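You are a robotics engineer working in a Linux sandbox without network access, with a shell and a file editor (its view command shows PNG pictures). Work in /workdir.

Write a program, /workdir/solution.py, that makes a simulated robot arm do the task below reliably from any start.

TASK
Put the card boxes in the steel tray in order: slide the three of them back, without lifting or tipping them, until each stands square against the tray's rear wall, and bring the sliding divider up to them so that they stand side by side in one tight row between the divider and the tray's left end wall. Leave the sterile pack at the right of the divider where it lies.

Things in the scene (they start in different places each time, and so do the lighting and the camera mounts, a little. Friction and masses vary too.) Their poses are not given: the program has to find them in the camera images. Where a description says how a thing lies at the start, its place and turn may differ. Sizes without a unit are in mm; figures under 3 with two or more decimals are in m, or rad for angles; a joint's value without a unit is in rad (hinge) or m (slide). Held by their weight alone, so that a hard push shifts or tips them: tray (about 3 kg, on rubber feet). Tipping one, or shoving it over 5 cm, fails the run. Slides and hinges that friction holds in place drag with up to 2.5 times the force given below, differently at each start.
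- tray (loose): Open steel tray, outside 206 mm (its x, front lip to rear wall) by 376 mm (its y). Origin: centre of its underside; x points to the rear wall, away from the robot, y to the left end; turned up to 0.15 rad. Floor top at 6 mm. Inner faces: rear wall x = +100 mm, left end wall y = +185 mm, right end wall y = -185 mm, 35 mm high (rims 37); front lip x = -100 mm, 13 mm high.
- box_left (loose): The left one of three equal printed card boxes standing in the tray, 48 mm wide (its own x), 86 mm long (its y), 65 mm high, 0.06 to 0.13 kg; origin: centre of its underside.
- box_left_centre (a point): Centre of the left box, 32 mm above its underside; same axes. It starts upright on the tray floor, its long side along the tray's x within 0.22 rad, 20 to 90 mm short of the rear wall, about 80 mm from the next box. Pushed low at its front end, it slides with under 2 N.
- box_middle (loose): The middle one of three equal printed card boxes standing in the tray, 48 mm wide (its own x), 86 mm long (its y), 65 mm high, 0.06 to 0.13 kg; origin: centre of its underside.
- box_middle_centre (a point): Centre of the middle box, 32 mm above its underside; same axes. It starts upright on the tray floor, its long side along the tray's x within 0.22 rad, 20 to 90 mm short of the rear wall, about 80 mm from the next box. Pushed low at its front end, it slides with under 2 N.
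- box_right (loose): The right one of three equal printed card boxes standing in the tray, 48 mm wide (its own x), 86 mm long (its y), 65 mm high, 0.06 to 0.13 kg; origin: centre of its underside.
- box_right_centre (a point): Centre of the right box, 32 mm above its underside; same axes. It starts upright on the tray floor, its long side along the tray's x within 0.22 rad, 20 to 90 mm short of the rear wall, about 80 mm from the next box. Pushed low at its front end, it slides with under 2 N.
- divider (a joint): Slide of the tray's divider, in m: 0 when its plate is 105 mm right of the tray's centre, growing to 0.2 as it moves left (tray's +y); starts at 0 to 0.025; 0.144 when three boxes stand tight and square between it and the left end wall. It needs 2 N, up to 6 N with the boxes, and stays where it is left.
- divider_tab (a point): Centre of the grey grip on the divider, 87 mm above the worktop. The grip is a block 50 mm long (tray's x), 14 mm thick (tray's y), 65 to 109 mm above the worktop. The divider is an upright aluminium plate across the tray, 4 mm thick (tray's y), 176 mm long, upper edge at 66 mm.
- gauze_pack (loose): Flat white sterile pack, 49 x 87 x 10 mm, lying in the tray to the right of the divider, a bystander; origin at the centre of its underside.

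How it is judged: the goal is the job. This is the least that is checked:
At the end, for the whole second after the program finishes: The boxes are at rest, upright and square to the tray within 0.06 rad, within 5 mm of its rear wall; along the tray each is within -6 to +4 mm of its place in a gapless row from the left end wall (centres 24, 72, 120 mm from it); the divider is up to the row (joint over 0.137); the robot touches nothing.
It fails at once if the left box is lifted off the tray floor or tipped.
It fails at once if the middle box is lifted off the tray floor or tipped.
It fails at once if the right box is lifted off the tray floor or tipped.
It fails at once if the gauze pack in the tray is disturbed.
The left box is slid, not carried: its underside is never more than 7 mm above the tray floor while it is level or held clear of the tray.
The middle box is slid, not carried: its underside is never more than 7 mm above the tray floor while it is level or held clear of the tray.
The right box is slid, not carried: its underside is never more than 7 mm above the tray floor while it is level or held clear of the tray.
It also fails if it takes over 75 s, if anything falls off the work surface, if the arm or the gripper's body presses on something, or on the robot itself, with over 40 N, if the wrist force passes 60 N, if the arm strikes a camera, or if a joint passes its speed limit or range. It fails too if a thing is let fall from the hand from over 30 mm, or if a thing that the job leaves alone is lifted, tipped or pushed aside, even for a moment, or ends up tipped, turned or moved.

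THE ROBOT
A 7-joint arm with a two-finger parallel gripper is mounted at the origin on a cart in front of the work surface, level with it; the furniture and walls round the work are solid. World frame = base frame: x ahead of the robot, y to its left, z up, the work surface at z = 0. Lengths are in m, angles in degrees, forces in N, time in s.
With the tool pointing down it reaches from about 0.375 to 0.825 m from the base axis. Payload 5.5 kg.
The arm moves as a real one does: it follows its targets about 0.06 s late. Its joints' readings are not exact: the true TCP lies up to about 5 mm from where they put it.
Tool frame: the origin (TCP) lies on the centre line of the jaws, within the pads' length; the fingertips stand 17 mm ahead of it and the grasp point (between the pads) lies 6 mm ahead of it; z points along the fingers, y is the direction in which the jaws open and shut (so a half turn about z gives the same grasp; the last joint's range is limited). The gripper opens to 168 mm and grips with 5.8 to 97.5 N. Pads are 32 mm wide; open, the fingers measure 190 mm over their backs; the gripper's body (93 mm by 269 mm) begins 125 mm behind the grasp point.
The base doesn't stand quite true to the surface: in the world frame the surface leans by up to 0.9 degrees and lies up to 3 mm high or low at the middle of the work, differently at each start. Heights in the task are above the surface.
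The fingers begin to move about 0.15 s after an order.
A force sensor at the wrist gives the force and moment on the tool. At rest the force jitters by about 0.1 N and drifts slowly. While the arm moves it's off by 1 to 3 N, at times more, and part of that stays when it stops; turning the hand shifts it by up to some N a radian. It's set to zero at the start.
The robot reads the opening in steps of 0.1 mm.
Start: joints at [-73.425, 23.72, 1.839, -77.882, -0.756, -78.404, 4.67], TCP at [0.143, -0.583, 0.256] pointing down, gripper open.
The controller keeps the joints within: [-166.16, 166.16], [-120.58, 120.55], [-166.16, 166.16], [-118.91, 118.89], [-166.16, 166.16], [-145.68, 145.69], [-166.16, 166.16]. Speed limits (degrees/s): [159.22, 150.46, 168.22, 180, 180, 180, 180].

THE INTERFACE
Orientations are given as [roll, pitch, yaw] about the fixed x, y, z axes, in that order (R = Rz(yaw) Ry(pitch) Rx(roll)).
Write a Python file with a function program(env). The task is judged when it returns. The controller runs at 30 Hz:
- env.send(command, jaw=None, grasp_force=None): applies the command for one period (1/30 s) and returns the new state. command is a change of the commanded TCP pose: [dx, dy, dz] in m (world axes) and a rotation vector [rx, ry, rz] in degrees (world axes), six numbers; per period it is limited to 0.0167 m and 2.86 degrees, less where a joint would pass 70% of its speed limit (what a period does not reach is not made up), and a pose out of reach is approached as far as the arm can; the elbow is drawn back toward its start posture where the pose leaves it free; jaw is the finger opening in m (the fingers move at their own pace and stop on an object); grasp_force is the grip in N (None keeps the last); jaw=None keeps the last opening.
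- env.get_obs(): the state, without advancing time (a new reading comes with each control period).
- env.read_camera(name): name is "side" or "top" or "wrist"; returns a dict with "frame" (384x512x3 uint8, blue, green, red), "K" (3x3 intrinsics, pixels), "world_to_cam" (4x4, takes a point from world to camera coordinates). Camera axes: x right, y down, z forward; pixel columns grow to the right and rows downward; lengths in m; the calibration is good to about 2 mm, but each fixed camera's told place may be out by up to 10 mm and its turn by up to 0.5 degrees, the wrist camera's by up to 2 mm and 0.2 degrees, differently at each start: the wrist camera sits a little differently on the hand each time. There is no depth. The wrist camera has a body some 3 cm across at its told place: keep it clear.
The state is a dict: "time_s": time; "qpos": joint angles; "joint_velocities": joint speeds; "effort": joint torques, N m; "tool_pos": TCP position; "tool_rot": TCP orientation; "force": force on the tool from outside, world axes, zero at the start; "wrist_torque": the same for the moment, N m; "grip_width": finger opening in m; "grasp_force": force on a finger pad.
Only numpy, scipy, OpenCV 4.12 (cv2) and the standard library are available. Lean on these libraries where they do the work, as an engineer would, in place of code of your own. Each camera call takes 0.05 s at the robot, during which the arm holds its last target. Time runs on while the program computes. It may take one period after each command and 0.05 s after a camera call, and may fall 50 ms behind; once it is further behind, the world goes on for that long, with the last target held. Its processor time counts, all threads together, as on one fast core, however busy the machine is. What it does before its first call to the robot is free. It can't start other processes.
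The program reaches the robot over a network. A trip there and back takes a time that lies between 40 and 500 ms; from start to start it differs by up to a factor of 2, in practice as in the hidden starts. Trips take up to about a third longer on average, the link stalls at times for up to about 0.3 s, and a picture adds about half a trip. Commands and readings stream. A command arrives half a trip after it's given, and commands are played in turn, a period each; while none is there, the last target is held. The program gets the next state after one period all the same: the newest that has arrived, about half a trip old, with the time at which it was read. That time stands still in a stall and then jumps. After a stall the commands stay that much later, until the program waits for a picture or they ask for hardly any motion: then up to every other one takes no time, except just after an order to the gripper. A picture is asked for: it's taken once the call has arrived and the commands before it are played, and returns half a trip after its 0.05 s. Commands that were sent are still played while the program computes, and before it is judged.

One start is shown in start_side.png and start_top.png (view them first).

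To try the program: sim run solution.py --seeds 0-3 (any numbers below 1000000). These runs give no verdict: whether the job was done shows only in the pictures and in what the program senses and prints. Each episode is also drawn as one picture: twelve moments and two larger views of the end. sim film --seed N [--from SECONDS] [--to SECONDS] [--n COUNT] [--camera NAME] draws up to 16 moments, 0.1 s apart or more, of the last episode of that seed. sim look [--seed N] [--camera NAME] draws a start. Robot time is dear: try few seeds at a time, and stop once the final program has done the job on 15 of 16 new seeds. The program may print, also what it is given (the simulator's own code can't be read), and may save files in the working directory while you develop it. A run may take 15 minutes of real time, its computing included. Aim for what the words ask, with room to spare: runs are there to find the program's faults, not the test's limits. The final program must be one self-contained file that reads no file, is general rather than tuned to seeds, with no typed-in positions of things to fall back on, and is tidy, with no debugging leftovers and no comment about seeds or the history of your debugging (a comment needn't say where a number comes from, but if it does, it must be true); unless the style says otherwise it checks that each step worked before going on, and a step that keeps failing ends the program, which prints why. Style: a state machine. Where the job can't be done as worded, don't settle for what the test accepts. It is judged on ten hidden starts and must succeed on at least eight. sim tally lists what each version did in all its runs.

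View /workdir/start_side.png

View /workdir/start_top.png

```bash
cd /workdir; ls -la; sim --help; sim run --help; sim look --help; sim film --help; nproc; python3 -V
```

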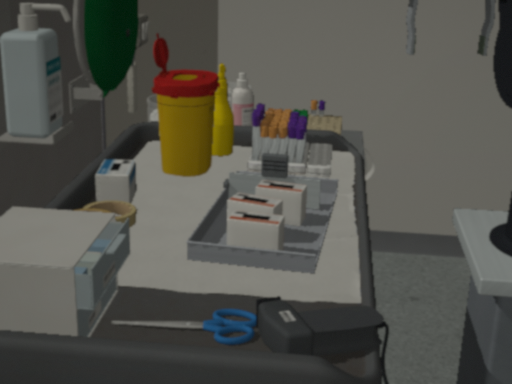

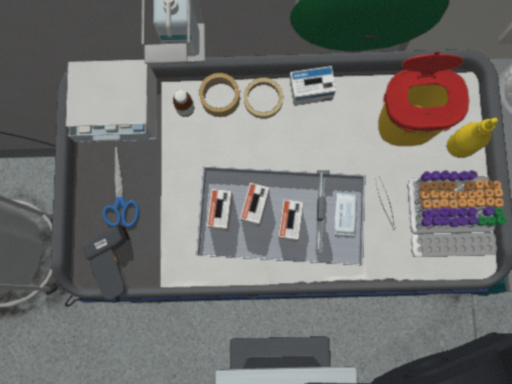

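```text
total 464
drwxr-xr-x  3 agent agent   4096 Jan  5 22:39 .
drwxr-xr-x 23 root  root    4096 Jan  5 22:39 ..
drwxr-xr-x  2 agent agent   4096 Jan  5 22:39 pics
-rw-r--r--  1 agent agent 194048 Jan  1  1970 start_side.png
-rw-r--r--  1 agent agent 265038 Jan  1  1970 start_top.png
usage: sim [-h] {run,look,film,tally} ...

positional arguments:
  {run,look,film,tally}

options:
  -h, --help            show this help message and exit
usage: sim run [-h] [--seeds SEEDS] [--film] program

positional arguments:
  program

options:
  -h, --help     show this help message and exit
  --seeds SEEDS
  --film
usage: sim look [-h] [--seed SEED] [--camera CAMERA]

options:
  -h, --help       show this help message and exit
  --seed SEED
  --camera CAMERA
usage: sim film [-h] [--seed SEED] [--from START] [--to STOP] [--n N]
                [--camera CAMERA]

options:
  -h, --help       show this help message and exit
  --seed SEED
  --from START
  --to STOP
  --n N
  --camera CAMERA
4
Python 3.13.15
```

```bash
cd /workdir; for s in 1 2 3; do sim look --seed $s --camera top; done; sim look --seed 1 --camera wrist; sim look --seed 4; ls pics; python3 -c "import cv2,scipy,matplotlib;print(cv2.__version__)"
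```

```text
picture: /workdir/pics/look_1.png
picture: /workdir/pics/look_2.png
picture: /workdir/pics/look_3.png
picture: /workdir/pics/look_4.png
picture: /workdir/pics/look_5.png
look_1.png
look_2.png
look_3.png
look_4.png
look_5.png
Traceback (most recent call last):
  File "<string>", line 1, in <module>
    import cv2,scipy,matplotlib;print(cv2.__version__)
    ^^^^^^^^^^^^^^^^^^^^^^^^^^^
ModuleNotFoundError: No module named 'matplotlib'
```

```bash
cd /workdir; python3 -c "
import cv2,numpy as np
a=[cv2.imread(f'pics/look_{i}.png') for i in range(1,6)]
print([x.shape for x in a])
cv2.imwrite('m.png',np.vstack([np.hstack(a[:2]),np.hstack(a[2:4])]))"
```

View /workdir/m.png

View /workdir/pics/look_5.png

```text
[(384, 512, 3), (384, 512, 3), (384, 512, 3), (384, 512, 3), (384, 512, 3)]
```

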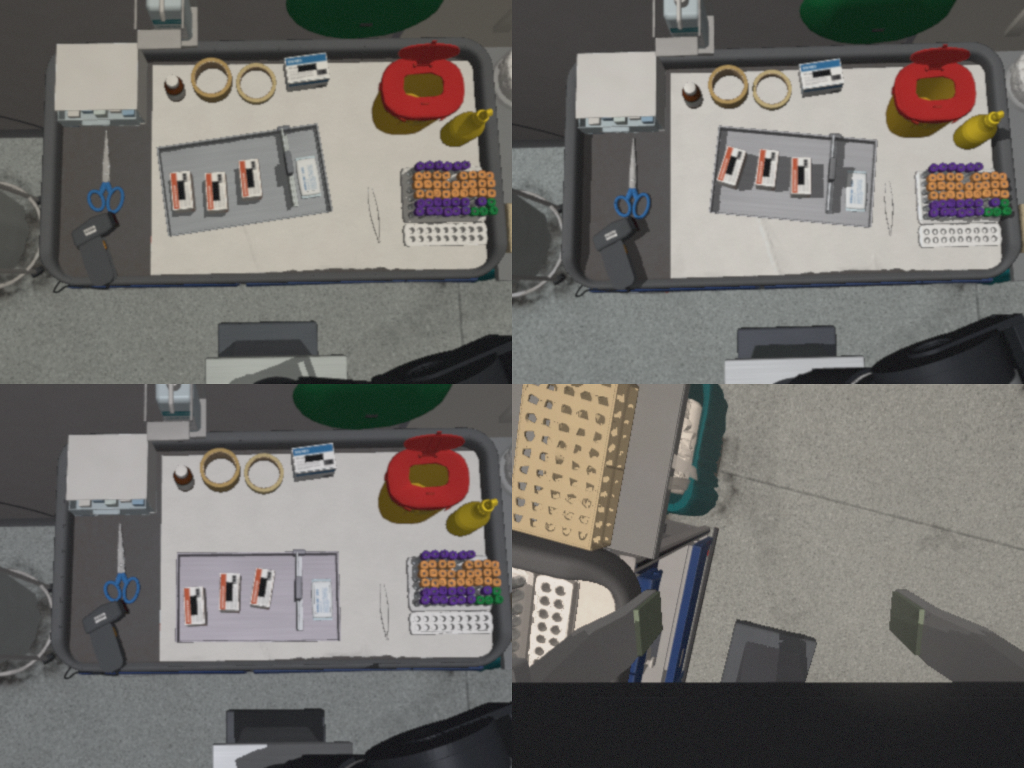

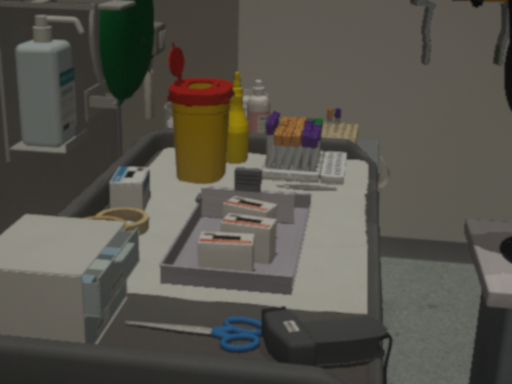

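```bash
cd /workdir; mkdir -p d; cat > p0.py <<'E'
import numpy as np, pickle, time
np.set_printoptions(precision=4,suppress=True)
def program(env):
    print(env.get_obs())
    D={}
    for n in ('top','side','wrist'):
        c=env.read_camera(n); D[n]=c
        print(n,c.keys(),c['K'],np.linalg.inv(c['world_to_cam']),env.get_obs()['time_s'])
    for i in range(10): print(env.send([0]*6)['time_s'],end=' ')
    pickle.dump(D,open('d/p0.pkl','wb'))
E
sim run p0.py --seeds 1
```

```text
seed 1: ran (2.61 s)
  peaks (forces smoothed over 0.04 s; joint_speed as a share of its limit): {'wrist_N': 0.04, 'joint_speed': 0.0}
  printed:
    {'time_s': 0.0, 'qpos': array([-73.425 ,  23.7529,   1.8418, -77.9083,  -0.7521, -78.4035,
             4.6695]), 'joint_velocities': array([-0.0477, -0.0036,  0.0545,  0.0841,  0.0323, -0.0166,  0.0158]), 'effort': array([  0.8105, -69.9646,  -3.192 ,  29.0844,  -1.6633,   0.0146,
             0.0146]), 'tool_pos': array([ 0.1425, -0.5826,  0.255 ]), 'tool_rot': array([-179.9992,    0.053 ,  -76.2567]), 'force': array([0., 0., 0.]), 'wrist_torque': array([ 0.003 , -0.0069,  0.002 ]), 'grasp_force': 0.0, 'grip_width': 0.167692}
    top dict_keys(['frame', 'K', 'world_to_cam']) [[590.9668   0.     257.2902]
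     [  0.     590.9668 187.6169]
     [  0.       0.       1.    ]] [[-0.0189 -0.9904  0.1371  0.3387]
     [-0.9998  0.0184 -0.0049  0.053 ]
     [ 0.0023 -0.1371 -0.9905  1.3713]
     [ 0.      0.      0.      1.    ]] 0.225
    side dict_keys(['frame', 'K', 'world_to_cam']) [[766.743    0.     249.6357]
     [  0.     766.743  187.5136]
     [  0.       0.       1.    ]] [[-0.9939 -0.044   0.1009  0.3937]
     [-0.1099  0.3423 -0.9332  1.2857]
     [ 0.0065 -0.9386 -0.345   0.5361]
     [ 0.      0.      0.      1.    ]] 0.5083
    wrist dict_keys(['frame', 'K', 'world_to_cam']) [[338.8134   0.     250.7334]
     [  0.     338.8134 192.7899]
     [  0.       0.       1.    ]] [[-0.9713 -0.2324 -0.0511  0.1704]
     [-0.238   0.9483  0.2099 -0.6549]
     [-0.0004  0.2161 -0.9764  0.4751]
     [ 0.      0.      0.      1.    ]] 0.8
    0.8333 0.875 0.9083 0.9417 0.975 1.0083 1.0333 1.075 1.1 1.1333 
seed 1 drawn, picture: /workdir/pics/film_1_1.png
1 run
```

```bash
cd /workdir; cat > p1.py <<'E'
import numpy as np, pickle, time
from scipy.spatial.transform import Rotation as R
np.set_printoptions(precision=4,suppress=True)
def program(env):
    o=env.get_obs(); S={'p':o['tool_pos'].copy(),'r':R.from_euler('xyz',o['tool_rot'],degrees=True)}
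    D=[]
    def snap(*ns):
        for n in ns:
            c=env.read_camera(n); c['obs']=env.get_obs(); c['name']=n; D.append(c)
        o=c['obs'];print(o['time_s'],o['tool_pos'],S['p'],o['tool_rot'],o['force'],o['qpos'],o['grip_width'])
    def move(p,yaw,T,jaw=None):
        r=R.from_euler('xyz',[180,0,yaw],degrees=True); dr=(r*S['r'].inv()).as_rotvec(degrees=True); dp=np.array(p)-S['p']
        u=np.linspace(0,1,int(T*30)+1); s=np.diff(u*u*(3-2*u))
        for k in s: env.send(np.r_[dp*k,dr*k],jaw=jaw)
        for i in range(15): env.send([0]*6)
        S['p']=np.array(p);S['r']=r
    snap('top','side')
    move([.42,-.3,.28],-35,1.5)
    move([.47,.05,.22],0,1.7); snap('wrist','side','top')
    move([.47,.05,.16],0,1.5,0.016); snap('wrist','side')
    move([.47,.05,.13],90,2); snap('wrist','side')
    pickle.dump(D,open('d/p1_%d.pkl'%(D[0]['K'][0,2]*1000),'wb'))
E
sim run p1.py --seeds 1; python3 -c "
import pickle,glob,cv2,numpy as np
D=pickle.load(open(glob.glob('d/p1_*')[0],'rb'))
f=[c['frame'] for c in D]
cv2.imwrite('m.png',np.vstack([np.hstack([f[2],f[5],f[7]]),np.hstack([f[3],f[6],f[8]])]))"
```

View /workdir/m.png

```text
seed 1: ran (12.66 s)
  peaks (forces smoothed over 0.04 s; joint_speed as a share of its limit): {'wrist_N': 2.52, 'joint_speed': 0.37}
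  printed:
    0.5083 [ 0.1425 -0.5826  0.255 ] [ 0.1425 -0.5826  0.255 ] [-179.9994    0.0528  -76.2568] [0.0635 0.2306 0.1669] [-73.425   23.7527   1.8418 -77.9083  -0.7524 -78.4036   4.6695] 0.167692
    5.5833 [0.47   0.0501 0.2204] [0.47 0.05 0.22] [179.9923  -0.0428   0.0501] [1.8377 7.5312 0.3712] [   0.5157    7.8436   12.2666 -103.9555   -1.8058  -68.3475   13.2862] 0.167692
    8.1917 [0.47   0.0496 0.1603] [0.47 0.05 0.16] [179.9862  -0.0612  -0.0091] [2.142  7.4293 0.2308] [   9.3242   13.1362    2.2565 -106.7741   -0.6215  -60.0438   11.8406] 0.016006
    11.275 [0.4696 0.0495 0.1303] [0.47 0.05 0.13] [-179.9565   -0.02     90.0033] [-5.7222 10.6772 -0.219 ] [   7.9379   14.831     3.8635 -109.3413   -1.1591  -55.9038  -77.6798] 0.016006
seed 1 drawn, picture: /workdir/pics/film_2_1.png
1 run
```

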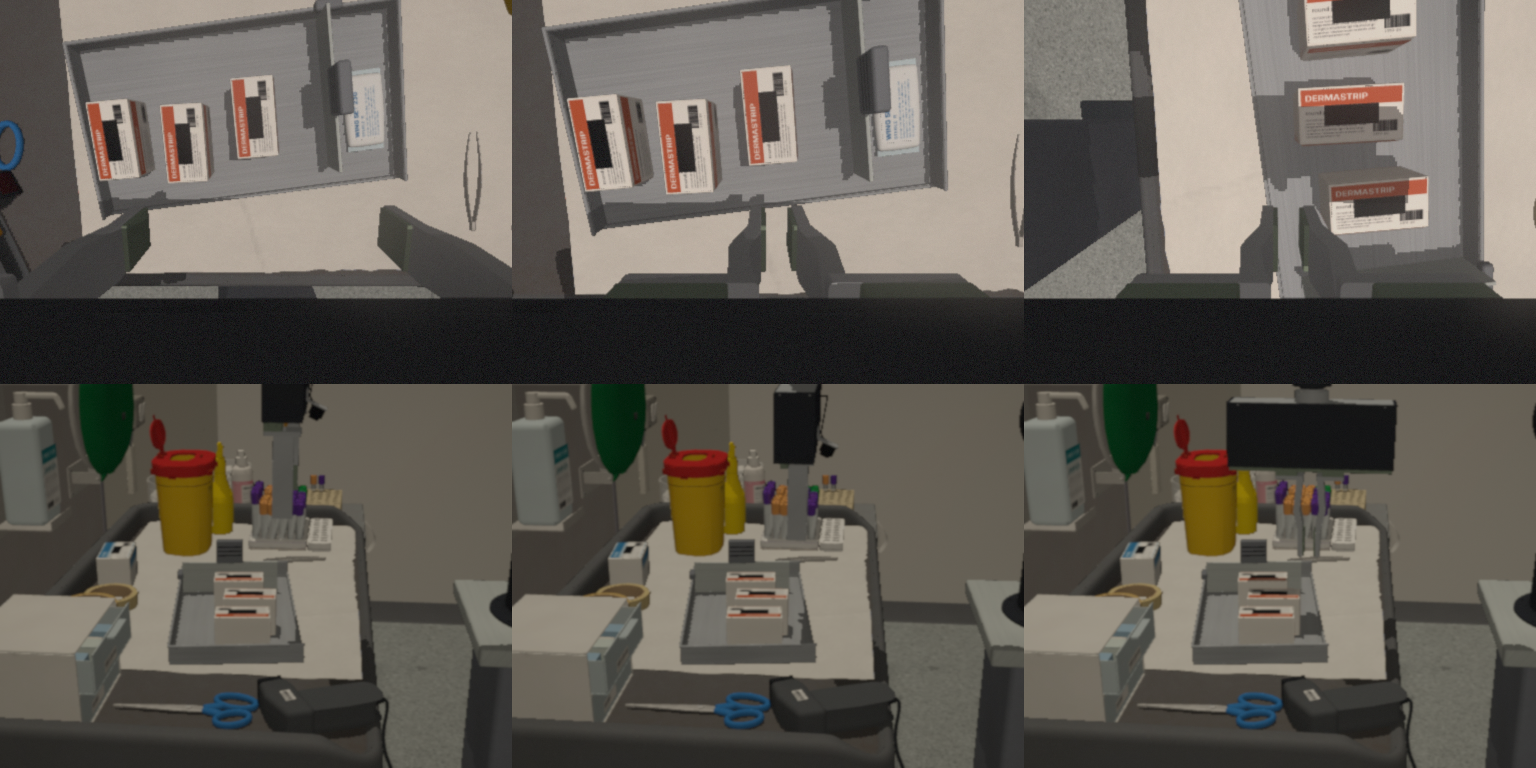

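```bash
cd /workdir; python3 -c "
import pickle,glob,cv2,numpy as np
from scipy.spatial.transform import Rotation as R
np.set_printoptions(precision=4,suppress=True)
D=pickle.load(open(glob.glob('d/p1_*')[0],'rb'))
f=[c['frame'] for c in D]
z=lambda a,k:cv2.resize(a,None,fx=k,fy=k,interpolation=cv2.INTER_CUBIC)
cv2.imwrite('m.png',z(f[2][:260,30:450],3.6))
cv2.imwrite('m2.png',cv2.convertScaleAbs(np.hstack([z(f[6][60:290,160:330],4),z(f[8][60:290,160:330],4)]),alpha=1.7))
for c in D:
  if c['name']=='wrist':
    o=c['obs'];T=np.eye(4);T[:3,:3]=R.from_euler('xyz',o['tool_rot'],degrees=True).as_matrix();T[:3,3]=o['tool_pos']
    print(np.linalg.inv(c['world_to_cam']@T))
"
```

View /workdir/m.png

View /workdir/m2.png

```text
[[ 0.0007 -0.9767 -0.2147  0.0767]
 [ 1.      0.0005  0.0007 -0.0096]
 [-0.0006 -0.2147  0.9767 -0.2204]
 [ 0.      0.      0.      1.    ]]
[[ 0.0006 -0.9765 -0.2154  0.0765]
 [ 1.      0.0007 -0.0004 -0.0099]
 [ 0.0005 -0.2154  0.9765 -0.2201]
 [ 0.      0.      0.      1.    ]]
[[ 0.0009 -0.9766 -0.2152  0.0766]
 [ 1.      0.0011 -0.0012 -0.0104]
 [ 0.0014 -0.2152  0.9766 -0.2199]
 [ 0.      0.      0.      1.    ]]
```

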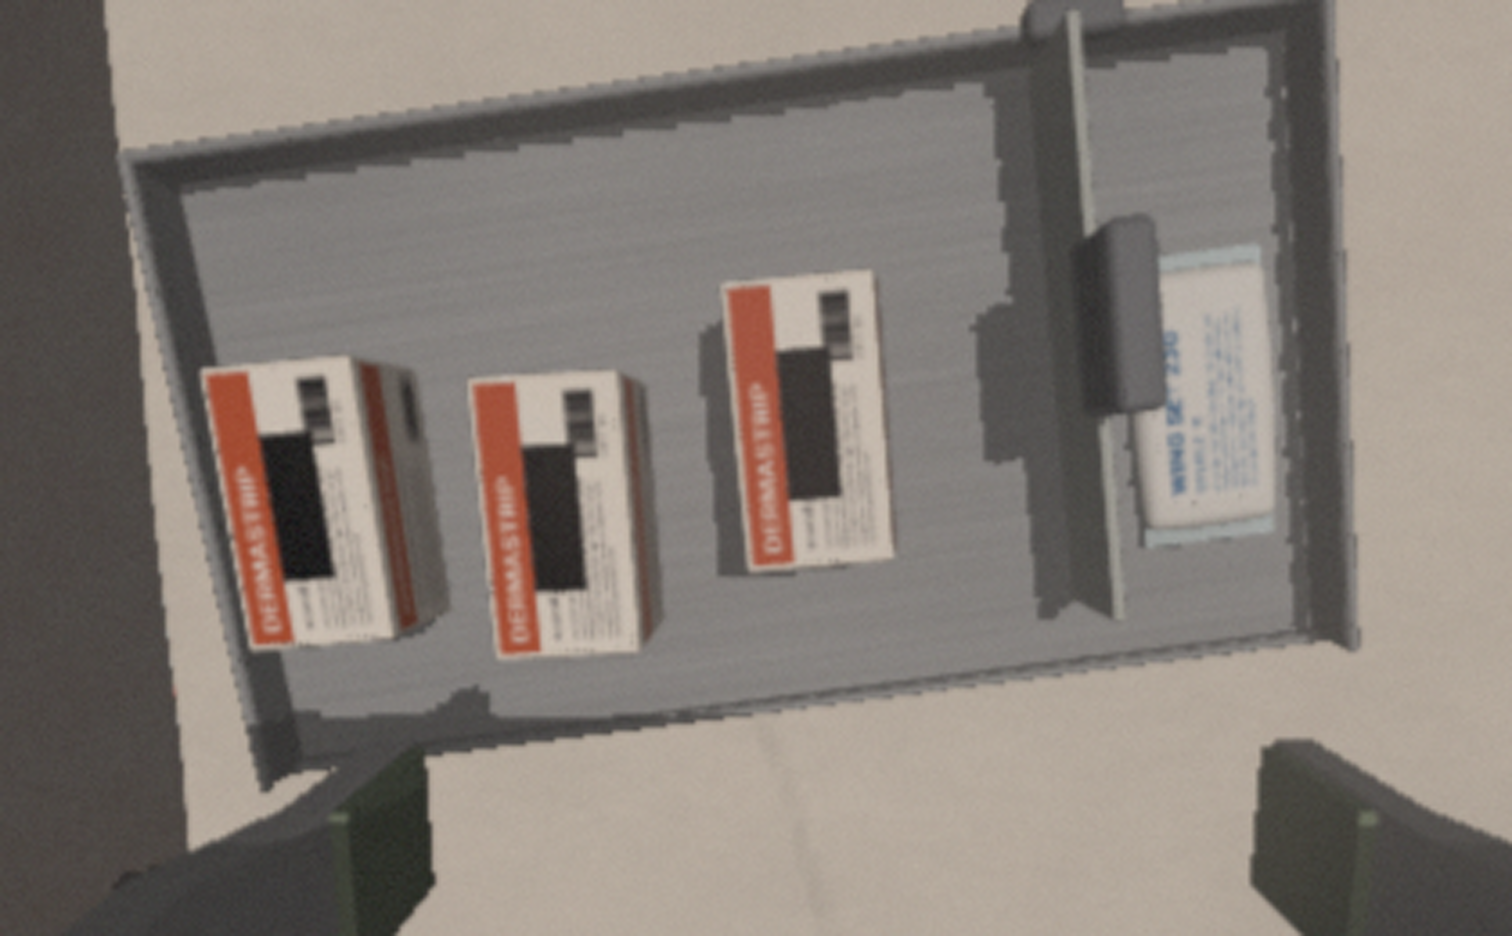

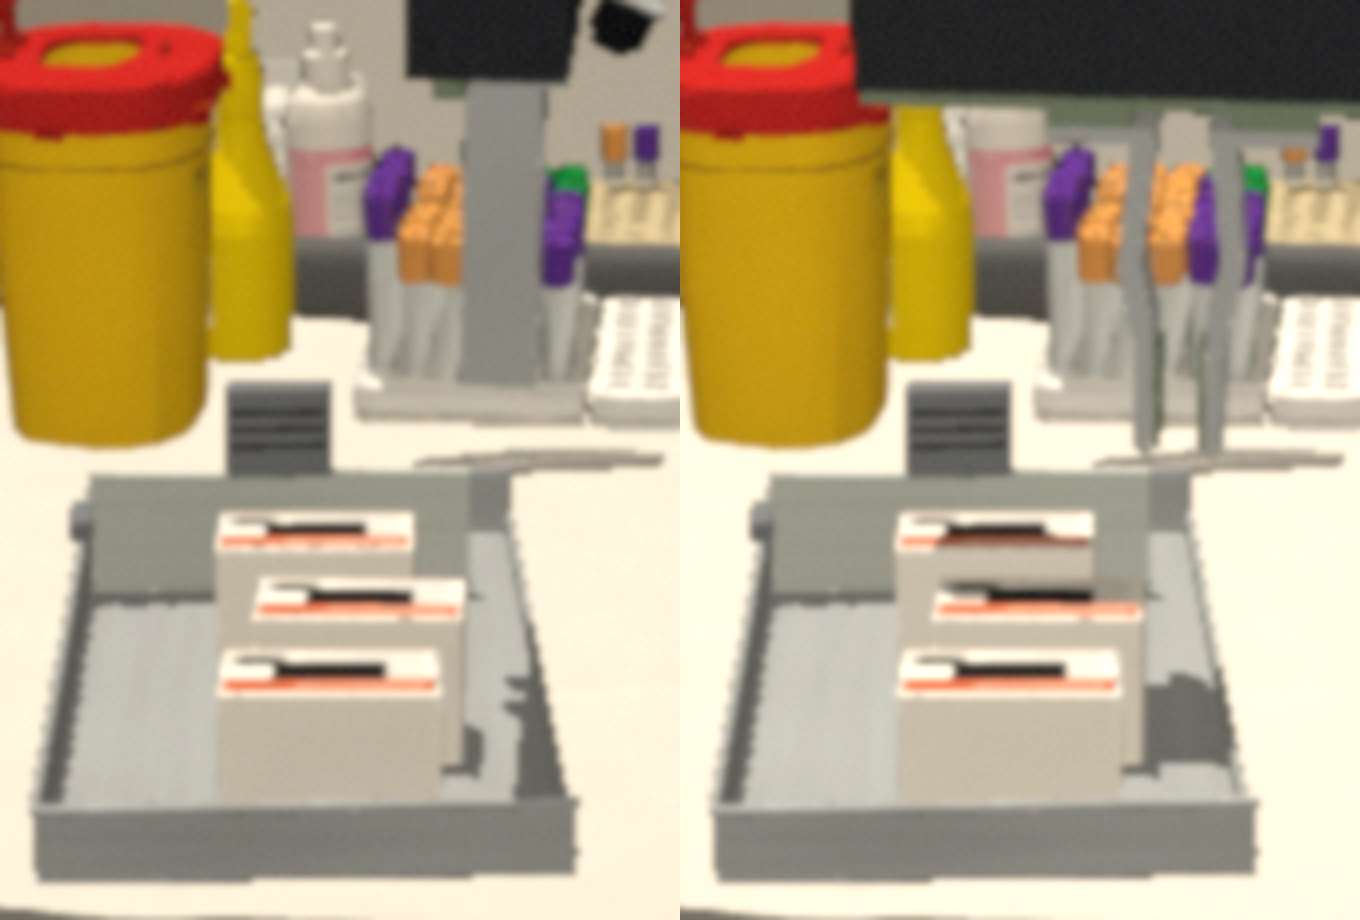

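```bash
cd /workdir; cat > v0.py <<'E'
import numpy as np, cv2, pickle
from scipy.spatial.transform import Rotation
def pose(xyz=(0,0,0), rpy=(0,0,0)):
    T=np.eye(4); T[:3,:3]=Rotation.from_euler('xyz',rpy).as_matrix(); T[:3,3]=xyz; return T
def plan_view(c,img,T,z,half,step):
    G=np.array([[0,step,-half[0]],[step,0,-half[1]],[0,0,z],[0,0,1]])
    H=c['K']@(c['world_to_cam']@T@G)[:3]
    return cv2.warpPerspective(img,H,(round(2*half[1]/step)+1,round(2*half[0]/step)+1),flags=cv2.INTER_LINEAR|cv2.WARP_INVERSE_MAP,borderMode=cv2.BORDER_REPLICATE)
def search(cs,centre,reach,yaws,step=.002):
    best=(-1,)
    hx,hy=round(.102/step),round(.187/step); n=np.round(np.array(reach)/step).astype(int)
    half=((n[0]+hx)*step,(n[1]+hy)*step)
    L=[np.log(cv2.cvtColor(c['frame'],cv2.COLOR_BGR2GRAY).astype(np.float32)+10) for c in cs]
    for yaw in yaws:
        T=pose([*centre,0],[0,0,yaw]); S=0
        for c,l in zip(cs,L):
            rim,lip=(plan_view(c,l,T,z,half,step) for z in (.036,.013))
            e=lambda im,ax,k:cv2.blur(np.tanh(np.abs(np.gradient(im,axis=ax))/.15),k)
            rear,front,ends=e(rim,0,(2*hy+1,1)),e(lip,0,(2*hy+1,1)),e(rim,1,(1,2*hx+1))
            S=S+np.array([rear[2*hx:,hy:-hy],front[:-2*hx,hy:-hy],ends[hx:-hx,2*hy:],ends[hx:-hx,:-2*hy]])/len(cs)
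        s=np.abs(S.prod(0))**.25; i,j=np.unravel_index(s.argmax(),s.shape)
        if s[i,j]>best[0]: best=(s[i,j],(T@[(i-n[0])*step,(j-n[1])*step,0,1])[:2],yaw)
    return best
E
cat v0.py > p2.py; cat >> p2.py <<'E'
R=Rotation
np.set_printoptions(precision=4,suppress=True)
def program(env):
    o=env.get_obs(); S={'p':o['tool_pos'].copy(),'r':R.from_euler('xyz',o['tool_rot'],degrees=True)}
    D=[]
    def snap(*ns):
        for n in ns:
            c=env.read_camera(n); c['obs']=env.get_obs(); c['name']=n; D.append(c)
    def move(p,yaw,T,jaw=None,w=8):
        r=R.from_euler('xyz',[180,0,yaw],degrees=True); dr=(r*S['r'].inv()).as_rotvec(degrees=True); dp=np.array(p)-S['p']
        u=np.linspace(0,1,int(T*30)+1); s=np.diff(u*u*(3-2*u))
        for k in s: env.send(np.r_[dp*k,dr*k],jaw=jaw)
        for i in range(w): env.send([0]*6)
        S['p']=np.array(p);S['r']=r
    snap('top')
    s,c,yaw=search(D,(.55,.05),(.15,.2),np.arange(-.2,.201,.01)); print(s,c,yaw,env.send([0]*6)['time_s'])
    T=pose([*c,0],[0,0,yaw])
    move((T@[-.06,-.05,.24,1])[:3],np.degrees(yaw),2.8); snap('wrist')
    move((T@[-.06,.11,.24,1])[:3],np.degrees(yaw),1); snap('wrist')
    print(D[-1]['obs']['tool_pos']-S['p'])
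    pickle.dump(D,open('d/p2_%d.pkl'%(D[0]['K'][0,2]*1000),'wb'))
E
cat > t.py <<'E'
from v0 import *
import glob
D=pickle.load(open(glob.glob('d/p1_*')[0],'rb'))
for f in ['start_top.png']+[f'pics/look_{i}.png' for i in (1,2,3)]:
    print(search([dict(D[0],frame=cv2.imread(f))],(.55,.05),(.15,.2),np.arange(-.2,.201,.01)))
E
python3 t.py
```

```text
(np.float32(0.56911063), array([ 0.45973427, -0.00782818]), np.float64(-0.0699999999999999))
(np.float32(0.72785085), array([0.54438712, 0.07750446]), np.float64(0.13000000000000028))
(np.float32(0.4719184), array([0.7  , 0.084]), np.float64(1.6653345369377348e-16))
(np.float32(0.47098804), array([0.4659642 , 0.04684019]), np.float64(-0.009999999999999842))
```

```bash
cd /workdir; cat > t.py <<'E'
from v0 import *
import glob
D=pickle.load(open(glob.glob('d/p1_*')[0],'rb'))
s,c,y=search([D[2]],(.544,.077),(.03,.03),np.arange(.1,.16,.005));print(s,c,y)
T=pose([*c,0],[0,0,y])@pose([.003,-.018,0],[0,0,-.055])
a=plan_view(D[5],D[5]['frame'],T,.071,(.06,.04),.000125)[::-1,::-1].copy()
for k in range(0,961,80): cv2.line(a,(0,k),(15,k),(0,255,0)); cv2.line(a,(k,0),(k,15),(0,255,0))
b=plan_view(D[0],D[0]['frame'],T,.071,(.24,.24),.0005)[::-1,::-1]
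cv2.imwrite('m.png',np.hstack([a,b]))
E
python3 t.py
```

View /workdir/m.png

```text
0.81021416 [0.54904033 0.06961115] 0.13500000000000004
```

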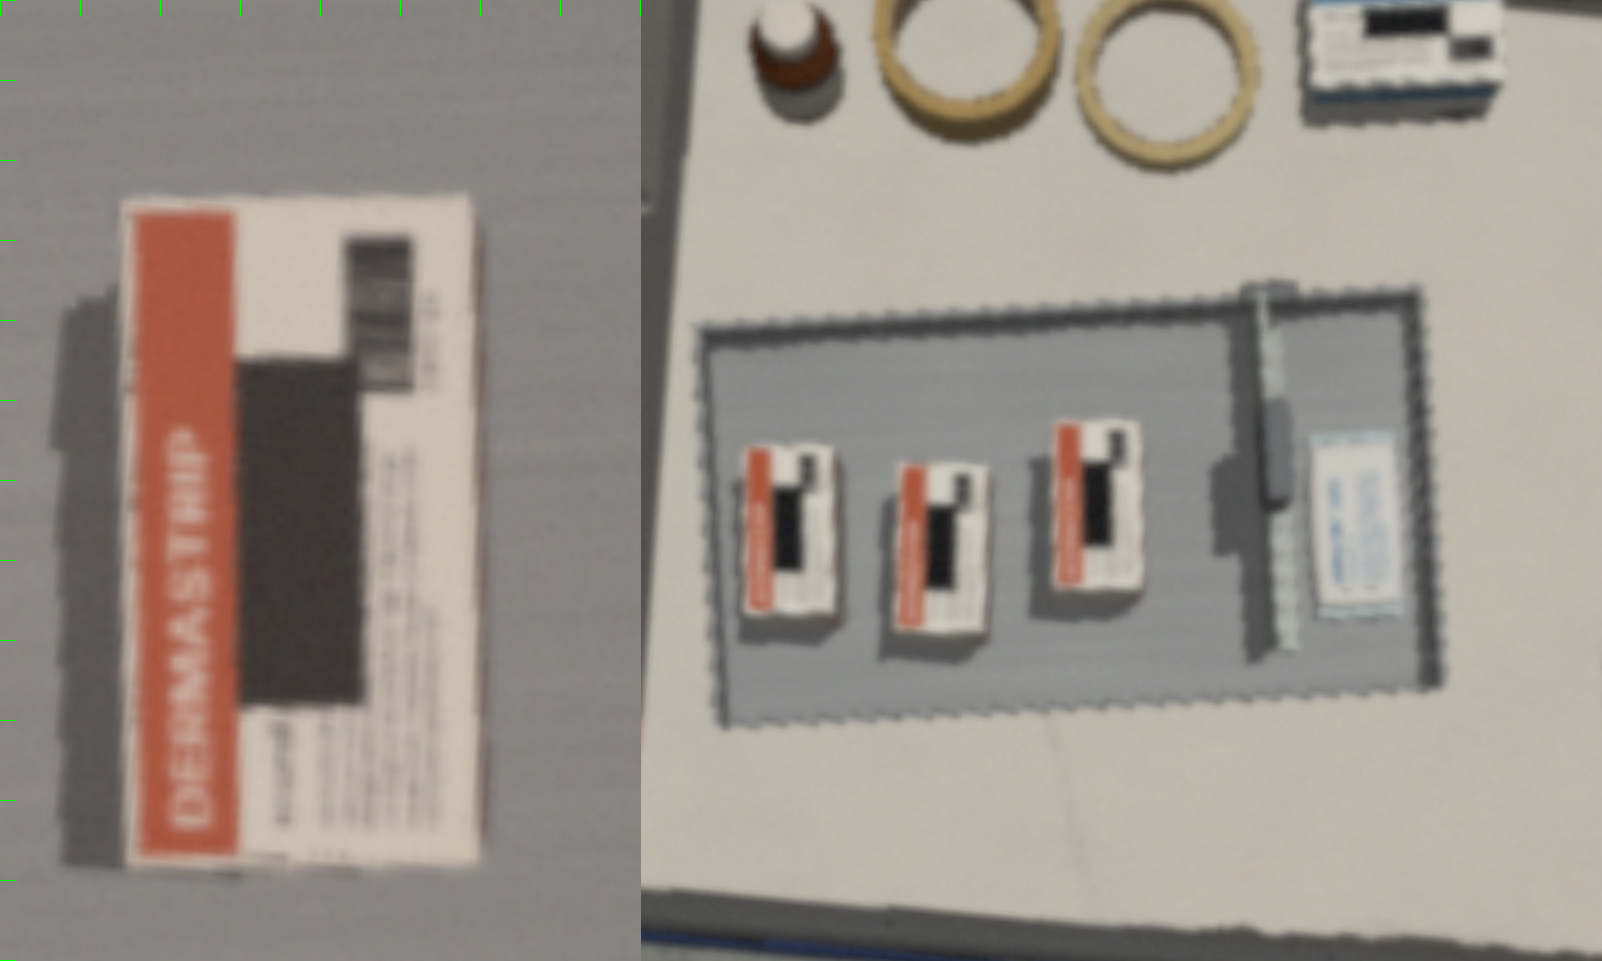

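```bash
cd /workdir; cat >> v0.py <<'E'
def tones(frame):
    l=np.log(frame.astype(np.float32)+10)
    return np.dstack([l[...,2],2*(l[...,2]-l[...,1])])
def box_template(step):
    x,y=np.mgrid[-round(.041/step):round(.041/step)+1,-round(.021/step):round(.021/step)+1]*step
    t=np.full(x.shape+(3,),200,np.uint8)
    t[y>.008]=(70,90,175); t[(abs(x)<.022)&(abs(y)<=.008)]=55
    return cv2.GaussianBlur(tones(t),(0,0),.7)
def find_boxes(c,T,half,turns,step=.002):
    t=box_template(step); im=tones(c['frame']); C=[]
    for a in turns:
        Ta=pose(rpy=(0,0,a))
        s=cv2.matchTemplate(plan_view(c,im,T@Ta,.071,half,step),t,cv2.TM_CCOEFF_NORMED)
        for i,j in np.argwhere((s==cv2.dilate(s,np.ones((9,9))))&(s>.4)):
            C.append((s[i,j],*(Ta@[(i+t.shape[0]//2)*step-half[0],(j+t.shape[1]//2)*step-half[1],0,1])[:2],a))
    out=[]
    for k in sorted(C,reverse=True):
        if all(np.hypot(k[1]-o[1],k[2]-o[2])>.04 for o in out): out.append(k)
    return np.array(out)
E
cat > t.py <<'E'
from v0 import *
import glob
np.set_printoptions(precision=4,suppress=True)
D=pickle.load(open(glob.glob('d/p1_*')[0],'rb'))
for f in ['start_top.png']+[f'pics/look_{i}.png' for i in (1,2,3)]:
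    c=dict(D[0],frame=cv2.imread(f))
    b=find_boxes(c,pose((.6,0,0)),(.3,.45),np.arange(-.36,.37,.09));print(b[:5])
    print(search([c],b[:3,1:3].mean(0)+(.6,-.06),(.06,.04),np.arange(-.2,.201,.01)))
E
python3 t.py
sed -n '/^R=Rot/,$p' p2.py | sed 's/    s,c,yaw=search(D,(.55,.05),(.15,.2)/    b=find_boxes(D[0],pose((.6,0,0)),(.3,.45),np.arange(-.36,.37,.09))\n    s,c,yaw=search(D,b[:3,1:3].mean(0)+(.6,-.06),(.06,.04)/' > tail.py; cat v0.py tail.py > p2.py
```

```text
[[ 0.8604 -0.1142  0.0524 -0.27  ]
 [ 0.8574 -0.1513 -0.0273 -0.18  ]
 [ 0.8482 -0.1247  0.1317 -0.09  ]
 [ 0.694   0.1109 -0.4397 -0.09  ]
 [ 0.6501  0.2976 -0.0525  0.36  ]]
(np.float32(0.5606181), array([ 0.46 , -0.007]), np.float64(-0.0799999999999999))
[[ 0.8714 -0.0837  0.2153  0.09  ]
 [ 0.8634 -0.0577  0.0611  0.09  ]
 [ 0.8604 -0.0868  0.1388  0.09  ]
 [ 0.6761  0.144  -0.43   -0.    ]
 [ 0.5346  0.2223 -0.4297 -0.09  ]]
(np.float32(0.72724205), array([0.544, 0.079]), np.float64(0.13000000000000028))
[[ 0.8459 -0.0354  0.0512 -0.18  ]
 [ 0.8437 -0.054  -0.026  -0.    ]
 [ 0.843  -0.0283  0.1303 -0.27  ]
 [ 0.7009  0.136  -0.43   -0.    ]
 [ 0.5399  0.214  -0.424  -0.    ]]
(np.float32(0.36906427), array([ 0.5506, -0.0091]), np.float64(-0.10999999999999993))
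[[ 0.8653 -0.1156  0.0353 -0.18  ]
 [ 0.8529 -0.1514  0.1871  0.09  ]
 [ 0.8441 -0.1246  0.1096 -0.09  ]
 [ 0.6849  0.1207 -0.4426 -0.09  ]
 [ 0.5954  0.3018 -0.0638  0.36  ]]
(np.float32(0.46442455), array([0.4673, 0.0467]), np.float64(-0.02999999999999986))
```

```bash
cd /workdir; sim run p2.py --seeds 2-7; python3 -c "
import pickle,glob,cv2,numpy as np,os
f=[[c['frame'][:260] for c in pickle.load(open(g,'rb'))[1:]] for g in sorted(glob.glob('d/p2_*'))]
cv2.imwrite('m.png',np.vstack([np.hstack([np.vstack(x) for x in f[i:i+3]]) for i in (0,3)]))"
```

View /workdir/m.png

```text
seed 2: ran (6.78 s, 0.15 s of it while the program computed)
  peaks (forces smoothed over 0.04 s; joint_speed as a share of its limit): {'wrist_N': 2.26, 'joint_speed': 0.2}
  printed:
    0.7167355 [ 0.5739 -0.0104] -0.12999999999999995 0.4167
    [ 0.0003 -0.0019  0.0008]
seed 3: ran (6.94 s, 0.13 s of it while the program computed)
  peaks (forces smoothed over 0.04 s; joint_speed as a share of its limit): {'wrist_N': 2.17, 'joint_speed': 0.21}
  printed:
    0.68058795 [0.4835 0.0436] -0.009999999999999842 0.4333
    [ 0.0004 -0.0011  0.0006]
seed 4: ran (6.92 s, 0.16 s of it while the program computed)
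  peaks (forces smoothed over 0.04 s; joint_speed as a share of its limit): {'wrist_N': 2.73, 'joint_speed': 0.22}
  printed:
    0.562325 [0.5448 0.0595] -0.009999999999999842 0.4083
    [ 0.0007 -0.0021  0.0008]
seed 5: ran (6.58 s, 0.15 s of it while the program computed)
  peaks (forces smoothed over 0.04 s; joint_speed as a share of its limit): {'wrist_N': 2.29, 'joint_speed': 0.23}
  printed:
    0.5997032 [0.5086 0.1104] 0.08000000000000024 0.3667
    [ 0.001  -0.0022  0.0009]
seed 6: ran (6.57 s, 0.17 s of it while the program computed)
  peaks (forces smoothed over 0.04 s; joint_speed as a share of its limit): {'wrist_N': 2.29, 'joint_speed': 0.23}
  printed:
    0.47571567 [0.5728 0.1158] 0.1500000000000003 0.3833
    [ 0.0008 -0.002   0.0008]
seed 7: ran (6.72 s, 0.15 s of it while the program computed)
  peaks (forces smoothed over 0.04 s; joint_speed as a share of its limit): {'wrist_N': 2.31, 'joint_speed': 0.22}
  printed:
    0.72008073 [0.5611 0.0722] -0.0799999999999999 0.4
    [ 0.0005 -0.0019  0.0009]
seed 2 drawn, picture: /workdir/pics/film_8_2.png
seed 3 drawn, picture: /workdir/pics/film_8_3.png
seed 4 drawn, picture: /workdir/pics/film_8_4.png
seed 5 drawn, picture: /workdir/pics/film_8_5.png
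seed 6 drawn, picture: /workdir/pics/film_8_6.png
seed 7 drawn, picture: /workdir/pics/film_8_7.png
6 run
Traceback (most recent call last):
  File "<string>", line 4, in <module>
    cv2.imwrite('m.png',np.vstack([np.hstack([np.vstack(x) for x in f[i:i+3]]) for i in (0,3)]))
                                   ~~~~~~~~~^^^^^^^^^^^^^^^^^^^^^^^^^^^^^^^^^^
ValueError: need at least one array to concatenate
```

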